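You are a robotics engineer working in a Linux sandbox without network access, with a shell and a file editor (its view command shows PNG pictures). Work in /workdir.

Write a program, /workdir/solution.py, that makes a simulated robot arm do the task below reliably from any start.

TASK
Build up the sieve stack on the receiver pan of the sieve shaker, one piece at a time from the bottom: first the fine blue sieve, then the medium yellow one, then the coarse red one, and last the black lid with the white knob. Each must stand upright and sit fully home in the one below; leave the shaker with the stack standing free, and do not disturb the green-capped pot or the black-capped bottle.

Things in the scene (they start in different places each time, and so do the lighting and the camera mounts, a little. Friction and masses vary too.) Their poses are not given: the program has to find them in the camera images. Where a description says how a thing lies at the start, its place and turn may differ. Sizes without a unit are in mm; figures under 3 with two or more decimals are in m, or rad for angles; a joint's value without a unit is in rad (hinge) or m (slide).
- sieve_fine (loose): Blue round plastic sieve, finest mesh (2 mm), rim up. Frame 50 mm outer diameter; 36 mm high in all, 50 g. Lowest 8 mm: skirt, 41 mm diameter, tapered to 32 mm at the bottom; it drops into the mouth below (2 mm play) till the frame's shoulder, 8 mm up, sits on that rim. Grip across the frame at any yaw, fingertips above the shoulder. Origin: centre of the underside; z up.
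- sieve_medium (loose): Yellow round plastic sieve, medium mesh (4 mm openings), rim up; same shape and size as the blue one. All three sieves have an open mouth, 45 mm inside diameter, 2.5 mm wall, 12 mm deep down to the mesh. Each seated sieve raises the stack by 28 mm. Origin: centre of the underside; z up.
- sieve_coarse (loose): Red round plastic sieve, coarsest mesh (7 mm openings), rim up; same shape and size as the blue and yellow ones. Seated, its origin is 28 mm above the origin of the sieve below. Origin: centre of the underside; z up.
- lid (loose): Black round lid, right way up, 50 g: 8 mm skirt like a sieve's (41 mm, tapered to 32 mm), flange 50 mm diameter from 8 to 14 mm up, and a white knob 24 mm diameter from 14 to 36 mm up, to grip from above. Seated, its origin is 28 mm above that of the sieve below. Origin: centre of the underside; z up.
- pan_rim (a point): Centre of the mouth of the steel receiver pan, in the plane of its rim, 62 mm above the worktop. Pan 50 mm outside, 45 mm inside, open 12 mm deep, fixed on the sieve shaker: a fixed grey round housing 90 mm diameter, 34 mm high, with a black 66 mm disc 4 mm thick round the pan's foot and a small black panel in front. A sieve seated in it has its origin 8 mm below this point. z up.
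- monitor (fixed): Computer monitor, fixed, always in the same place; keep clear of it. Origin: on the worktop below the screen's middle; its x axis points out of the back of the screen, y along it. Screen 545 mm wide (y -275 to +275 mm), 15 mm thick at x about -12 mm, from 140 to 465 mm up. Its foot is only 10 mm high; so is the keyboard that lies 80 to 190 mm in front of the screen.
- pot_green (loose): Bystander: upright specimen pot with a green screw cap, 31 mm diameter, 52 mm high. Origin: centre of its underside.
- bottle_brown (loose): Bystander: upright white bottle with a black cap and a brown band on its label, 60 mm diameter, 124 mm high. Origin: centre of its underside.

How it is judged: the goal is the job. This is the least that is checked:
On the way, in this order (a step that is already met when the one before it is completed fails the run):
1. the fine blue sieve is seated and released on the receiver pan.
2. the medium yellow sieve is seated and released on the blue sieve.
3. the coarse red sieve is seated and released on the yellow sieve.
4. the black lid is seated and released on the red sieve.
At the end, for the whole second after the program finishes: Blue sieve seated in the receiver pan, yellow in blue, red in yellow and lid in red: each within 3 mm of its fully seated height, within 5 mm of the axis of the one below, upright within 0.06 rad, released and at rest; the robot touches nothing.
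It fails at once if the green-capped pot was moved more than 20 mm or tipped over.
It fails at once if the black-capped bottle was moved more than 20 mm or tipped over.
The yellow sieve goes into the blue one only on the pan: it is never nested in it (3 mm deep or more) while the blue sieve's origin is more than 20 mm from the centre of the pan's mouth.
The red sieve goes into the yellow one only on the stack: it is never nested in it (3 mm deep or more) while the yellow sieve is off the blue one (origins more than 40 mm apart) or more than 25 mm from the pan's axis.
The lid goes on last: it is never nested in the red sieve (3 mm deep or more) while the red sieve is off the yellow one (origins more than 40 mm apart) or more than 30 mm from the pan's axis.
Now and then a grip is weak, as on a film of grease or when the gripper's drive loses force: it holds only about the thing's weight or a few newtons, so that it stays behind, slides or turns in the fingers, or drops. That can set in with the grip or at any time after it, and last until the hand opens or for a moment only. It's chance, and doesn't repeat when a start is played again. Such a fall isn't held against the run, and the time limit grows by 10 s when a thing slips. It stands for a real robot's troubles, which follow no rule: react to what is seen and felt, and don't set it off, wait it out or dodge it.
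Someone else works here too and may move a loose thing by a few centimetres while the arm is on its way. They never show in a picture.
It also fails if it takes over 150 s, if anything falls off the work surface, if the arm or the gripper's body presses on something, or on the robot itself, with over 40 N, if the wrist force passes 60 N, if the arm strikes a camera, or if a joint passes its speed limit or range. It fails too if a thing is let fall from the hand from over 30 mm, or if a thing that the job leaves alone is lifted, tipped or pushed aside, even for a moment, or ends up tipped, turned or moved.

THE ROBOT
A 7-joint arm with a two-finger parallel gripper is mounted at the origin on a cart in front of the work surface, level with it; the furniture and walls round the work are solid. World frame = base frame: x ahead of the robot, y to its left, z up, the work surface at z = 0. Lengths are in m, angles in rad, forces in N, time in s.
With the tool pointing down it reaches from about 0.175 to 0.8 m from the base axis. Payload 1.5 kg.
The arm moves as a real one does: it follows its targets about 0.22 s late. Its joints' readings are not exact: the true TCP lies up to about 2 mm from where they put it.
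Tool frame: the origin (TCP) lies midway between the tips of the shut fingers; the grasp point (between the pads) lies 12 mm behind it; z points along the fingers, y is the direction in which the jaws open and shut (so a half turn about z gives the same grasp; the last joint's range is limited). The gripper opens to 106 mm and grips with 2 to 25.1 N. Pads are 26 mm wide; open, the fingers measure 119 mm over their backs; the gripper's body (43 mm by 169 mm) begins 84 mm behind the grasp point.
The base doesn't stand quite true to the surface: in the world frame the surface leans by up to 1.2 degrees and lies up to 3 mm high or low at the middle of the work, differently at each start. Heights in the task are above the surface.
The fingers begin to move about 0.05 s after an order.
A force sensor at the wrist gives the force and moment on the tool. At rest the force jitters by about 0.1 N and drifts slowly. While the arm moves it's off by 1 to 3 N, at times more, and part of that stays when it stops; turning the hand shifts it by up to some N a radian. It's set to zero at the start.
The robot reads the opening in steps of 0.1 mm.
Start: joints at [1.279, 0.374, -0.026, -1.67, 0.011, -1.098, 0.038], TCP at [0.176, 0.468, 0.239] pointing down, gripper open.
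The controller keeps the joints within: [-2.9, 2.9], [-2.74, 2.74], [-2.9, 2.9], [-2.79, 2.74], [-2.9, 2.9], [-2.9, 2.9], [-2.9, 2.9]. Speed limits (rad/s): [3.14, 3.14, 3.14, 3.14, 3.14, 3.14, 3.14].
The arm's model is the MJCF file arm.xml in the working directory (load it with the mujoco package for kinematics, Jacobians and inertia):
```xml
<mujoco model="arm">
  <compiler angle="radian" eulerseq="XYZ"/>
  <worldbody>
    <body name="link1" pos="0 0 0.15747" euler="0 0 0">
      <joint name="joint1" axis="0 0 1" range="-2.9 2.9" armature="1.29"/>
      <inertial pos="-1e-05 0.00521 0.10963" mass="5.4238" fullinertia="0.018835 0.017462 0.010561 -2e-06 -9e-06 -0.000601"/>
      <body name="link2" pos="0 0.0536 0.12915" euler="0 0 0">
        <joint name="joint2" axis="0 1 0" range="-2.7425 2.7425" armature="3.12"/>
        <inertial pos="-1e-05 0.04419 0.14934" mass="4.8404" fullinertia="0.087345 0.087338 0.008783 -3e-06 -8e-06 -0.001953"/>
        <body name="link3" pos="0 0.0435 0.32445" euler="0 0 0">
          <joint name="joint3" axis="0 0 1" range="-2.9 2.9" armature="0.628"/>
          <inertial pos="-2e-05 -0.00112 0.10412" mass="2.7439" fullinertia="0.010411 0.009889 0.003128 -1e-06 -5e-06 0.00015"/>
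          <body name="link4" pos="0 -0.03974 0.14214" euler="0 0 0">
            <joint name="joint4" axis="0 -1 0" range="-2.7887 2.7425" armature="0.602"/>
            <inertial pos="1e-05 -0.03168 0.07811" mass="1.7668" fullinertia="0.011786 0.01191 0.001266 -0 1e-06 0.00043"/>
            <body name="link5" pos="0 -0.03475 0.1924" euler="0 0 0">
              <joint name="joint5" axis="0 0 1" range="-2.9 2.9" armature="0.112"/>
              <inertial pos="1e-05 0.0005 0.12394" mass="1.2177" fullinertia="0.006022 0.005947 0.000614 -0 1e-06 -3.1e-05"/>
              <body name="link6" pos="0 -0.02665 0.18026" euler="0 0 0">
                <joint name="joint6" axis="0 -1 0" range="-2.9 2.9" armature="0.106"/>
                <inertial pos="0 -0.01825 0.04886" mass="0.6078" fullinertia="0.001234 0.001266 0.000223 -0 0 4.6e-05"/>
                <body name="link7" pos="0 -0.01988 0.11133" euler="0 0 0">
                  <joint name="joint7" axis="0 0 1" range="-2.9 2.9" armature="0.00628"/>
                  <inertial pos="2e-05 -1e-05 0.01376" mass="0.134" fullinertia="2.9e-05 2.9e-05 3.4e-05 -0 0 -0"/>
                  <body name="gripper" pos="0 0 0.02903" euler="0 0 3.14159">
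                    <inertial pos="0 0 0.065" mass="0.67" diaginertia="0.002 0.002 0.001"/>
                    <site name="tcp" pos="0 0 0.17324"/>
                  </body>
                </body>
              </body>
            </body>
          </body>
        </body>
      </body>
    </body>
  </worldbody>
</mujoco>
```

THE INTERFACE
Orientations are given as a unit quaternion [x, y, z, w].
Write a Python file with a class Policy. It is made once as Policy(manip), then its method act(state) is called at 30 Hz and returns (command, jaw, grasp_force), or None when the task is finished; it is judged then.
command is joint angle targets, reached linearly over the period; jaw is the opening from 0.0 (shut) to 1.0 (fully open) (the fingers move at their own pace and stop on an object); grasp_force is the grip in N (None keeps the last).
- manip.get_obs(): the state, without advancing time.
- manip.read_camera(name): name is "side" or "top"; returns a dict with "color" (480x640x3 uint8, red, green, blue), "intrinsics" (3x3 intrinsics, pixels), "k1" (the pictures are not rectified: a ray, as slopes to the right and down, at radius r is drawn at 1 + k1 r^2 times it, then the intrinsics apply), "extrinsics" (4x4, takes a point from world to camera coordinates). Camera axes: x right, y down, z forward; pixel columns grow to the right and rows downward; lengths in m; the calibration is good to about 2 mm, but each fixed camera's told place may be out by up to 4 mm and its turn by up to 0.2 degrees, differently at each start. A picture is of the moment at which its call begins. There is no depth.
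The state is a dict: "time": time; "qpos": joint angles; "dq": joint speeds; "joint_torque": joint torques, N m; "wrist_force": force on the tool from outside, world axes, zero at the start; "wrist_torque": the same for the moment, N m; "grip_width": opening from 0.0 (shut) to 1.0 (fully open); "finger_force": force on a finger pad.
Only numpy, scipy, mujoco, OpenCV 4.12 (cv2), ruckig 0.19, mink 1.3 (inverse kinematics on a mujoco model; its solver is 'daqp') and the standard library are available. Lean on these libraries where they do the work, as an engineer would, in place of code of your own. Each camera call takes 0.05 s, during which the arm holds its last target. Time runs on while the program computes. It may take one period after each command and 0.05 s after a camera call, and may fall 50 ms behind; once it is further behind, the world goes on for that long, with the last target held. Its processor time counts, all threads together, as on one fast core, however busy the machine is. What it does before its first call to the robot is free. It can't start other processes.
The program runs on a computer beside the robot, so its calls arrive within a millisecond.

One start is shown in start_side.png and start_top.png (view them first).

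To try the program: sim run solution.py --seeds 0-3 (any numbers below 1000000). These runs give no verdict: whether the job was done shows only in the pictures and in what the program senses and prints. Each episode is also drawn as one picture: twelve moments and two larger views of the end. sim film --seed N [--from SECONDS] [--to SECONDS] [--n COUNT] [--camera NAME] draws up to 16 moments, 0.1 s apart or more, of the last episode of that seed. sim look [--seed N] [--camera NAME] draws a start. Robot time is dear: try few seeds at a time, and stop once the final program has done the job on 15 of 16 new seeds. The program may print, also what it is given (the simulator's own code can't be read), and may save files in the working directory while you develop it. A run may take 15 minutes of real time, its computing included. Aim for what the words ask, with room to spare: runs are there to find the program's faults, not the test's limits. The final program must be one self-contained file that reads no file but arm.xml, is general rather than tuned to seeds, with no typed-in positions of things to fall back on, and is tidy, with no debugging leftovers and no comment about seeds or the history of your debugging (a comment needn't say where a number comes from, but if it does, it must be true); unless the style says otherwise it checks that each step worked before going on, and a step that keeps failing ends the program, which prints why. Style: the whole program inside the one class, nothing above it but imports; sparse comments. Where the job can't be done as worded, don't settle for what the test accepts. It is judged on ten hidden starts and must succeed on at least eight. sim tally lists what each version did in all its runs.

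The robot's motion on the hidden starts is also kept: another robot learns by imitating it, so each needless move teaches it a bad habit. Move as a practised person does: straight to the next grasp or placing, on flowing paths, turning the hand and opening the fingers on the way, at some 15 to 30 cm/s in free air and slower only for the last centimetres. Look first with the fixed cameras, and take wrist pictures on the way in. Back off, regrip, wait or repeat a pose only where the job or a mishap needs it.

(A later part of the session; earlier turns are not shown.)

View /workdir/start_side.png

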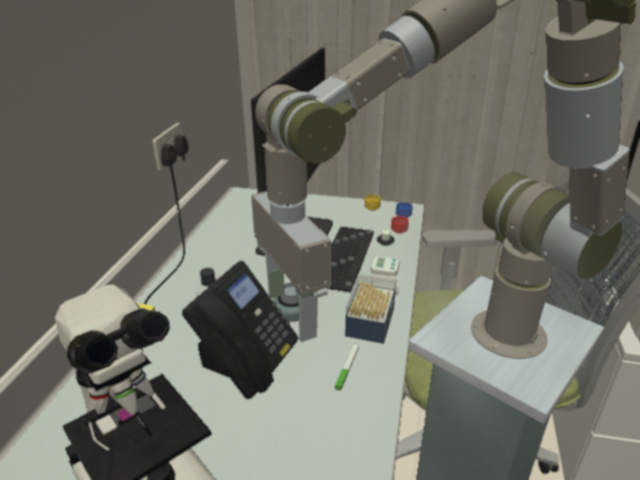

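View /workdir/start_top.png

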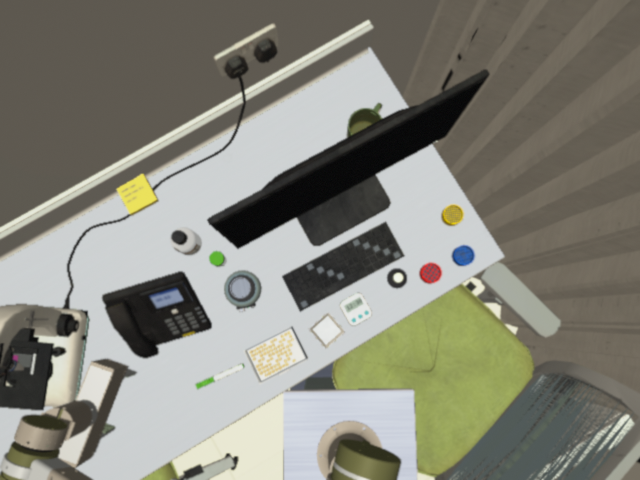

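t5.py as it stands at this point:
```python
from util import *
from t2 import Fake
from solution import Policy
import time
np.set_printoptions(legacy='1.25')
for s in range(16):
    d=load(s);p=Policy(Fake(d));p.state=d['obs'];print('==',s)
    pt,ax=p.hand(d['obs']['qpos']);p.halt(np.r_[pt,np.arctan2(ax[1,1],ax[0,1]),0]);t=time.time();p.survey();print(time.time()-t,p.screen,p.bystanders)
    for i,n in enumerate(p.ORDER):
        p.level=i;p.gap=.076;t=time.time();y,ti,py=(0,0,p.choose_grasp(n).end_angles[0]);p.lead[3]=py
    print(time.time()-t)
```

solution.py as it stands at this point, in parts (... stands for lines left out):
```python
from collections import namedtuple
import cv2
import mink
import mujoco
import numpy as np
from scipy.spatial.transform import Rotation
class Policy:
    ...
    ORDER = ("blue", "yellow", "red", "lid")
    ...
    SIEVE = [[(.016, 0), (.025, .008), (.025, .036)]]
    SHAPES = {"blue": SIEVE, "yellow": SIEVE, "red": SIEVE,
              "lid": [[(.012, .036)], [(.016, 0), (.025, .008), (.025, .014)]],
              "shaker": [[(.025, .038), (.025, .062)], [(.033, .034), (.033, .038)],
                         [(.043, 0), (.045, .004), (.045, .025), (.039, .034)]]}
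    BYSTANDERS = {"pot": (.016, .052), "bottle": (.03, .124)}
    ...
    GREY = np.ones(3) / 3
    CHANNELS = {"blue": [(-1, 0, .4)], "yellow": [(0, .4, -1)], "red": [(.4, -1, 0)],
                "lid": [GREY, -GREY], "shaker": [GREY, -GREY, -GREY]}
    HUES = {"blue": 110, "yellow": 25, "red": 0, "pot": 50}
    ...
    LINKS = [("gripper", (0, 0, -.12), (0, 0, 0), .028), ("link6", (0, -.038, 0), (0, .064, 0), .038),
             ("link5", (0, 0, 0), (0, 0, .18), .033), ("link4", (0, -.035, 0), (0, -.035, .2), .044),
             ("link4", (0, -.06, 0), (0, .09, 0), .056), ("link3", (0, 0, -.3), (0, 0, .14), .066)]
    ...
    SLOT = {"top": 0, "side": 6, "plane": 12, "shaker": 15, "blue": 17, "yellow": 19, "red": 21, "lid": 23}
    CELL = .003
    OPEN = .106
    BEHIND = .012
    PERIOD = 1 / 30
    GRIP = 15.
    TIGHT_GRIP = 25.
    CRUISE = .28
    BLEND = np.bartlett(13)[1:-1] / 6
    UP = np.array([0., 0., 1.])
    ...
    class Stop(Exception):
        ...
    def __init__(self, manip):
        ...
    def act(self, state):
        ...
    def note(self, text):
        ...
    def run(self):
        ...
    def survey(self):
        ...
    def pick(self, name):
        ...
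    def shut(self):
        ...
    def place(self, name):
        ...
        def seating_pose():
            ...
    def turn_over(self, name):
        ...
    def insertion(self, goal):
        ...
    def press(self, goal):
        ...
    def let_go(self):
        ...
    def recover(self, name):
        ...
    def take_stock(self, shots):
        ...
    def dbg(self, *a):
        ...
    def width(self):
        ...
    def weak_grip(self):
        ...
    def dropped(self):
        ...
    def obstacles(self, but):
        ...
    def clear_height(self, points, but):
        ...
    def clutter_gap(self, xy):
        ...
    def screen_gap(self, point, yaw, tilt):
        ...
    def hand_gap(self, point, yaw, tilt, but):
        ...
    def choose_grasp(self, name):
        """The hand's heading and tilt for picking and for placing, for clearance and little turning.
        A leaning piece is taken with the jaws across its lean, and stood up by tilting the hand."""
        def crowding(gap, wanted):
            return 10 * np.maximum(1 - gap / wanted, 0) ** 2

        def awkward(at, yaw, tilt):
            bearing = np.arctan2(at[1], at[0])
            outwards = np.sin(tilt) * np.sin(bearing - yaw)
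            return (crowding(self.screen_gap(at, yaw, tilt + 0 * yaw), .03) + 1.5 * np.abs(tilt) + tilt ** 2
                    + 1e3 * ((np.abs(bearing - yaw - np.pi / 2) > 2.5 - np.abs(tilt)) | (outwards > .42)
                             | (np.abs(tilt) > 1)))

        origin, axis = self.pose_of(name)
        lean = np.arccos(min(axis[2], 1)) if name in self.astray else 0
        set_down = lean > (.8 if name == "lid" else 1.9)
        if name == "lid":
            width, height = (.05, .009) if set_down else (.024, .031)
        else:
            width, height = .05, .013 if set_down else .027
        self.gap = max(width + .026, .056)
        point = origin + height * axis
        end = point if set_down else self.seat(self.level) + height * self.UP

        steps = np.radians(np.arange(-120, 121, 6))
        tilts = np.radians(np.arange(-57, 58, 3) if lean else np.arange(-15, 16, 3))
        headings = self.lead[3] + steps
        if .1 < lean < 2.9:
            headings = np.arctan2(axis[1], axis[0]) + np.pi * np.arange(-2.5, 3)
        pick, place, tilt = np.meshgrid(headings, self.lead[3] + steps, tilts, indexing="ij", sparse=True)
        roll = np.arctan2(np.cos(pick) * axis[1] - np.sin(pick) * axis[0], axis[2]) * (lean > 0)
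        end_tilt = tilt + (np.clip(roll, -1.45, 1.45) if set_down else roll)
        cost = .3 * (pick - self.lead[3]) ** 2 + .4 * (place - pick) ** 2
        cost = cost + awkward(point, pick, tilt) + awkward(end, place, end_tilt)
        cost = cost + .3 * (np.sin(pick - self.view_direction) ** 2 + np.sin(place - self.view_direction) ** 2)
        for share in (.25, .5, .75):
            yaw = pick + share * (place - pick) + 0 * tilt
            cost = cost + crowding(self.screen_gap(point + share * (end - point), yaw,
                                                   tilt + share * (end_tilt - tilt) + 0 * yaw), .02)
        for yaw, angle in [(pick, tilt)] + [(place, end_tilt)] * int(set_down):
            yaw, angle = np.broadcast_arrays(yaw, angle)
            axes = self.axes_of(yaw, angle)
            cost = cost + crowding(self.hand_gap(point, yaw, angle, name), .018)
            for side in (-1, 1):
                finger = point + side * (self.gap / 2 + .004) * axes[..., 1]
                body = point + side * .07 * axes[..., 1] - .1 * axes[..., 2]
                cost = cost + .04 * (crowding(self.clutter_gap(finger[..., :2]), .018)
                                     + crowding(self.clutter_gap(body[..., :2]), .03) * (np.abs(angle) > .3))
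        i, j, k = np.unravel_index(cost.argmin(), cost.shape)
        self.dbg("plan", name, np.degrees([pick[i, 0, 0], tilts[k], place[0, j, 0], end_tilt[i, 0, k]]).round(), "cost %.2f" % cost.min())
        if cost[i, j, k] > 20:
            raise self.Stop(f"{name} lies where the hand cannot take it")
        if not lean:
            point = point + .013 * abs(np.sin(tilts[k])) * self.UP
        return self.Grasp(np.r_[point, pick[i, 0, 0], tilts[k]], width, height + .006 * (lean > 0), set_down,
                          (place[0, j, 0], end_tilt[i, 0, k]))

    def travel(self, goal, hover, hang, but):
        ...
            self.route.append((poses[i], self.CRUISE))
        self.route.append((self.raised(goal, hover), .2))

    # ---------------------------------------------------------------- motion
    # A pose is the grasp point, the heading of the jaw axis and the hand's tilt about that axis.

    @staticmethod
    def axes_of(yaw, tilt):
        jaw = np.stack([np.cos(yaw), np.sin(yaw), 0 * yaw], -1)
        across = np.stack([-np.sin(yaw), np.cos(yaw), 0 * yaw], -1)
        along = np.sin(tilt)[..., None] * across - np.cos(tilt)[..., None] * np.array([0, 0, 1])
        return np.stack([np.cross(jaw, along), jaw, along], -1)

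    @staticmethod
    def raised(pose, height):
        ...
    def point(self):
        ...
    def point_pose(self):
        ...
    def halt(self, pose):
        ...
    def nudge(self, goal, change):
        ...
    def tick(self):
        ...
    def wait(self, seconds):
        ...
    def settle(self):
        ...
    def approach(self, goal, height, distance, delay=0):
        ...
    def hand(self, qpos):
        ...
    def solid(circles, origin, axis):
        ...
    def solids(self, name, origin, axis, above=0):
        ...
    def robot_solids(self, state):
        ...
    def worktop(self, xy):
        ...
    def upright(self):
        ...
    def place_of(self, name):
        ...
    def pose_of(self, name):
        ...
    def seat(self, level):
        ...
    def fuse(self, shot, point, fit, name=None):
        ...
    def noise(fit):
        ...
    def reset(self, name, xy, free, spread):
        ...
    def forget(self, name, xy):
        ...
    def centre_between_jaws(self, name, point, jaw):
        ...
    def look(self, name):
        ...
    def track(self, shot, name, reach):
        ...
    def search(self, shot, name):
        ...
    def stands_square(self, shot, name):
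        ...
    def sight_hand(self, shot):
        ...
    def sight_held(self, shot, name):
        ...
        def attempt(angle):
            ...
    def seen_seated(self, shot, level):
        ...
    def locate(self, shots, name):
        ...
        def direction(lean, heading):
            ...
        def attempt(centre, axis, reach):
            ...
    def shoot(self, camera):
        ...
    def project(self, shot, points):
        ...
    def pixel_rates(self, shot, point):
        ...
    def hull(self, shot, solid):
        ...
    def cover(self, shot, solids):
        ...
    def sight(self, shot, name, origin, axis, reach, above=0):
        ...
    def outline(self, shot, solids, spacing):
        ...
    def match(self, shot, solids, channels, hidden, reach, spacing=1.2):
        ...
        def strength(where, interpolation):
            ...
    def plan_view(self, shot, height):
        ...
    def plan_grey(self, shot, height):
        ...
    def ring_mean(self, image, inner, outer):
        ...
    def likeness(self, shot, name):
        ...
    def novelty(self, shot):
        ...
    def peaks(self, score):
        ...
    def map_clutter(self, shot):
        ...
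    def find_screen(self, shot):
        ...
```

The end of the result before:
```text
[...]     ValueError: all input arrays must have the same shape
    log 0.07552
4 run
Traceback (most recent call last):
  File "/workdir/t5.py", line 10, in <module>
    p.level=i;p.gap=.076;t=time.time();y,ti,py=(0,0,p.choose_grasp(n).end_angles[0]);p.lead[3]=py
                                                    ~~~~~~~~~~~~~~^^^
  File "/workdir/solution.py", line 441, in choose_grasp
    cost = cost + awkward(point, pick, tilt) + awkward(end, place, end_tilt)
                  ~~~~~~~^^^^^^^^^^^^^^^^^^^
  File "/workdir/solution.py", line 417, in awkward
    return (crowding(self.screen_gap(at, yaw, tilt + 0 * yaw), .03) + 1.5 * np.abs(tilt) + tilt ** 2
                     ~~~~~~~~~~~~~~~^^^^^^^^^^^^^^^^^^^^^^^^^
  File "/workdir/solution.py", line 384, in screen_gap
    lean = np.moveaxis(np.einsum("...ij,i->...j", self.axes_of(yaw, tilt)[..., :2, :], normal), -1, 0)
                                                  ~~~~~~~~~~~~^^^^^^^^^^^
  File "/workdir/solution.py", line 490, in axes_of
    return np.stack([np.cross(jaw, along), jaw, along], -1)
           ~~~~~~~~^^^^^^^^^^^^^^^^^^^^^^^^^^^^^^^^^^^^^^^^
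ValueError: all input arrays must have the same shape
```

```bash
cd /workdir; python - <<'E'
s=open('solution.py').read()
s=s.replace('''    def axes_of(yaw, tilt):
''','''    def axes_of(yaw, tilt):
        yaw, tilt = np.broadcast_arrays(yaw, tilt)
''').replace("tilt + 0 * yaw","tilt").replace(" + 0 * tilt","").replace(" + 0 * yaw), .02)","), .02)")
open('solution.py','w').write(s)
E
wc -l solution.py; python t5.py > /tmp/o && grep -v pot /tmp/o | head -24 && python mk.py solution.py 1 && sim run dev.py --seeds 6-9 | grep -v "is seated"
```

```text
977 solution.py
== 0
   0.00 plan blue [-39.   0. -45.   0.] cost 0.06
   0.00 plan yellow [-51.   0. -51.   0.] cost 0.00
   0.00 plan red [-51.   0. -51.   0.] cost 0.00
   0.00 plan lid [-51.   0. -51.   0.] cost 0.00
0.008098602294921875
== 1
   0.00 plan blue [-39.   0. -45.   0.] cost 0.04
   0.00 plan yellow [-45.   0. -45.   0.] cost 0.01
   0.00 plan red [-39.   0. -45.   0.] cost 0.02
   0.00 plan lid [-39.   0. -45.   0.] cost 0.04
0.007848024368286133
== 2
   0.00 plan blue [-39.   3. -45.   3.] cost 0.22
   0.00 plan yellow [-51.   3. -51.   3.] cost 0.17
   0.00 plan red [-51.   3. -51.   3.] cost 0.16
   0.00 plan lid [-51.   3. -51.   3.] cost 0.16
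0.007837057113647461
== 3
   0.00 plan blue [-63.   0. -57.   0.] cost 0.62
   0.00 plan yellow [-51.   0. -51.   0.] cost 0.01
   0.00 plan red [-45.   6. -45.   6.] cost 0.34
   0.00 plan lid [-45.   0. -45.   0.] cost 0.00
0.007842302322387695
seed 6: ran (24.71 s, 0.54 s of it while the program computed)
  peaks (forces smoothed over 0.04 s; joint_speed as a share of its limit): {'wrist_N': 6.77, 'joint_speed': 0.28}
  printed:
       0.00 plan blue [-39.   0. -45.   0.] cost 0.06
       4.37 pad 11.2 w 50.2 [ 0.4011 -0.1642  0.0276]
       4.40 pad 3.7 w 50.6 [ 0.4012 -0.1643  0.0275]
       4.60 pad 1.0 w 49.5 [ 0.4    -0.1639  0.0282]
      4.8 s: blue: slipped from the hand
       5.43 plan blue [-46.   0. -46.   0.] cost 0.01
       5.72 TEST DROP [ 0.4549 -0.1834  0.0993]
       7.25 pad 15.0 w 49.6 [ 0.4026 -0.1633  0.0305]
       8.58 held 0 (array([-0.01,  0.01]), 1.0, 0.83)
       10.07 touch [ 0.0006 -0.0003 -0.0018] [-1.2887  1.6027  7.4147]
       10.57 seated? blue [(array([-0.04,  0.62]), 1.0)]
       10.57 plan yellow [-40.   0. -46.   0.] cost 0.03
       13.88 held 0 (array([0.07, 0.22]), 1.0, 0.82)
       15.33 touch [ 0.0005 -0.0003 -0.0018] [-0.8182  0.5909  6.1898]
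       15.83 seated? yellow [(array([0.17, 0.57]), 1.0)]
       15.83 plan red [-52.   0. -52.   0.] cost 0.00
       20.27 TEST DROP [0.4307 0.1192 0.1083]
       20.33 pad 0.0 w 50.5 [0.4342 0.1109 0.1102]
     20.6 s: red: slipped from the hand
       21.23 seated? yellow [(array([-0.08,  0.32]), 1.0)]
       22.92 seated? red [(array([ 0.64, -2.37]), 0.21)]
       22.92 seated? yellow [(array([-0.04,  0.32]), 1.0)]
       22.92 locate red [(0.86, array([0.472, 0.136, 0.028]), array([0.81, 0.59, 0.  ])), (0.62, array([0.47 , 0.134, 0.028]), array([-0.81, -0.59,  0.  ])), (0.42, array([0.474, 0.137, 0.027]), array([-0.  , -0.15,  0.99]))]
     22.9 s: red lies at [0.456 0.124 0.028], 90 degrees from upright
       22.92 plan red [-54. -33. -30.  57.] cost 505.33
    Stopped: red lies where the hand cannot take it
    log 0.04658
seed 7: ran (44.78 s, 0.69 s of it while the program computed)
  peaks (forces smoothed over 0.04 s; joint_speed as a share of its limit): {'wrist_N': 8.21, 'joint_speed': 0.27}
  printed:
       0.00 plan blue [-63.   0. -57.   0.] cost 0.21
       6.77 held 0 (array([-0.11, -0.33]), 1.0, 0.84)
       8.02 touch [0.0003 0.0001 0.0001] [-2.2754 -0.6121  9.3644]
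       8.52 seated? blue [(array([-0.36, -0.25]), 1.0)]
       8.52 plan yellow [-51.   0. -45.   0.] cost 0.01
       12.55 TEST DROP [ 0.4743 -0.311   0.028 ]
       12.62 pad 0.0 w 50.9 [ 0.4742 -0.311   0.0316]
     12.9 s: yellow: slipped from the hand
       13.52 seated? blue [(array([-0.23, -0.16]), 1.0)]
       13.52 plan yellow [-43.   0. -43.   0.] cost 0.00
       15.57 pad 15.0 w 50.0 [ 0.4759 -0.3128  0.02  ]
       18.30 held 0 (array([-0.6 , -1.08]), 0.93, 0.77)
       19.55 touch [ 0.0003  0.0001 -0.0001] [-1.7281 -0.1621  8.3963]
       20.05 seated? yellow [(array([-0.36, -0.35]), 1.0)]
       20.05 plan red [-43.   0. -43.   0.] cost 0.00
       26.05 held 0.15 (array([-0.19, -1.29]), 0.72, 0.52)
     26.1 s: red has shifted in the fingers
       27.13 pad 7.0 w 48.9 [0.3825 0.2446 0.1453]
       27.23 pad 25.0 w 48.7 [0.3825 0.2446 0.1429]
       27.33 touch [0.0006 0.0005 0.0055] [-1.1388  0.0038  7.3936]
       27.33 seated? red [(array([-0.  , -0.54]), 0.95)]
       27.88 seated? red [(array([ 0.15, -0.64]), 0.95)]
       27.88 plan lid [-43.   0. -43.   0.] cost 0.00
       31.35 pad 15.0 w 23.5 [ 0.4757 -0.2223  0.0266]
       33.52 TEST DROP [0.3962 0.1758 0.202 ]
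       33.58 pad 0.0 w 24.3 [0.3945 0.1846 0.2041]
       33.82 held 0 (array([9.58, 9.63]), 0.13, 0.08)
       34.10 touch [ 0.0007 -0.0014  0.0225] None
     34.1 s: lid: slipped from the hand
       34.47 seated? red [(array([-0.89,  0.36]), 0.95)]
       36.15 seated? lid [(array([-0.97,  4.74]), 0.52), (array([0.13, 4.55]), 0.25)]
       36.15 seated? red [(array([-0.87,  0.25]), 0.97)]
       36.15 locate lid [(0.42, array([0.468, 0.047, 0.023]), array([-0.05,  0.  ,  1.  ])), (0.3, array([0.468, 0.047, 0.016]), array([-0., -0., -1.])), (0.27, array([0.471, 0.037, 0.023]), array([-0.1 ,  0.46,  0.88]))]
     36.1 s: lid lies at [0.469 0.047 0.009], 3 degrees from upright
       36.15 plan lid [-24.   0. -36.   0.] cost 0.76
       39.31 pad 15.0 w 23.5 [0.4688 0.0461 0.0409]
       40.84 held 0 (array([3.49, 4.63]), 0.24, 0.18)
       42.33 touch [ 0.0004  0.0002 -0.0025] [-1.5976 -0.501   7.2346]
       43.42 seated? lid [(array([-1.51,  0.01]), 0.48), (array([-0.77,  0.68]), 1.0)]
    log 0.04854
seed 8: ran (32.59 s, 0.78 s of it while the program computed)
  peaks (forces smoothed over 0.04 s; joint_speed as a share of its limit): {'wrist_N': 7.56, 'joint_speed': 0.33}; upsets: ['sieve_fine was moved 16 mm at 2.7 s']
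  printed:
       0.00 plan blue [-15.   0. -33.   0.] cost 0.20
       2.85 search found blue [0.0091 0.0132 0.    ] 1.0
       2.85 look blue False True False
      2.9 s: blue has moved 16 mm
       2.85 plan blue [  3.   0. -15.   0.] cost 0.40
       4.98 TEST DROP [ 0.4533 -0.1963  0.0269]
       5.05 pad 0.0 w 50.7 [ 0.4524 -0.1958  0.0281]
      5.3 s: blue: slipped from the hand
       5.95 plan blue [  4.   0. -14.   0.] cost 0.39
       7.87 pad 15.0 w 50.0 [ 0.454  -0.1957  0.027 ]
       9.03 held 0 (array([-0.64, -0.22]), 1.0, 0.78)
       10.45 touch [ 0.0005 -0.0001 -0.0008] [-1.7067  0.9778  8.0176]
       10.95 seated? blue [(array([-0.56,  0.08]), 0.97)]
       10.95 plan yellow [-38.   0. -44.   0.] cost 0.09
       14.70 held 0 (array([ 0.18, -0.16]), 1.0, 0.82)
       16.05 touch [ 0.0003 -0.0001 -0.0009] [-0.8375  0.6704  3.9859]
       16.55 seated? yellow [(array([ 0.18, -0.28]), 1.0)]
       16.55 plan red [-20.   0. -32.   0.] cost 0.29
       20.07 held 0 (array([ 0.33, -0.29]), 1.0, 0.86)
       21.45 touch [ 0.0003 -0.0002 -0.0006] [-1.0069  1.1306  6.1144]
       21.95 seated? red [(array([-0.11,  0.13]), 1.0)]
       21.95 plan lid [-44.   0. -50.   0.] cost 0.03
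       27.55 TEST DROP [ 0.5204 -0.0935  0.1847]
       27.62 pad 0.0 w 24.2 [ 0.5245 -0.1015  0.187 ]
     27.9 s: lid: slipped from the hand
       28.52 seated? red [(array([-0.29,  0.25]), 1.0)]
       30.57 seated? lid [(array([0.02, 2.87]), 0.4), (array([-3.22,  5.04]), 0.31)]
       30.57 seated? red [(array([-0.3 ,  0.25]), 1.0)]
       30.57 locate lid [(0.68, array([ 0.54 , -0.138,  0.022]), array([-0.05, -0.  , -1.  ])), (0.44, array([ 0.539, -0.138,  0.032]), array([0., 0., 1.])), (0.55, array([ 0.541, -0.14 ,  0.027]), array([ 0.19, -0.27,  0.94]))]
     30.6 s: lid lies at [ 0.541 -0.138  0.036], 177 degrees from upright
       30.57 plan lid [-42.  57.  12. -26.] cost 35.94
    Stopped: lid lies where the hand cannot take it
    log 0.06810
seed 9: ran (9.94 s, 0.56 s of it while the program computed)
  peaks (forces smoothed over 0.04 s; joint_speed as a share of its limit): {'wrist_N': 3.44, 'joint_speed': 0.27}; upsets: ['sieve_fine was moved 22 mm at 2.5 s']
  printed:
       0.00 plan blue [-33.   0. -39.   0.] cost 0.04
       2.69 search found blue [-0.019  -0.0113  0.0001] 1.0
       2.69 look blue False True True
      2.7 s: blue has moved 23 mm
       2.69 plan blue [-38.   0. -44.   0.] cost 0.01
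       5.62 TEST DROP [ 0.3843 -0.0524  0.0959]
       5.69 pad 0.0 w 50.0 [ 0.3841 -0.0431  0.0967]
      6.0 s: blue: slipped from the hand
       8.14 seated? blue [(array([0.19, 3.94]), 0.07)]
       8.14 locate blue [(0.58, array([0.437, 0.027, 0.036]), array([0.31, 0.95, 0.  ])), (0.4, array([0.439, 0.023, 0.032]), array([-0.4 , -0.92,  0.  ])), (0.37, array([0.438, 0.028, 0.036]), array([ 0.77,  0.5 , -0.39]))]
      8.1 s: blue lies at [0.43  0.008 0.036], 90 degrees from upright
       8.14 plan blue [-18. -33.   6.  57.] cost 72.40
    Stopped: blue lies where the hand cannot take it
    log 0.07552
seed 6 drawn, picture: /workdir/pics/film_39_6.png
seed 7 drawn, picture: /workdir/pics/film_39_7.png
seed 8 drawn, picture: /workdir/pics/film_39_8.png
seed 9 drawn, picture: /workdir/pics/film_39_9.png
4 run
```

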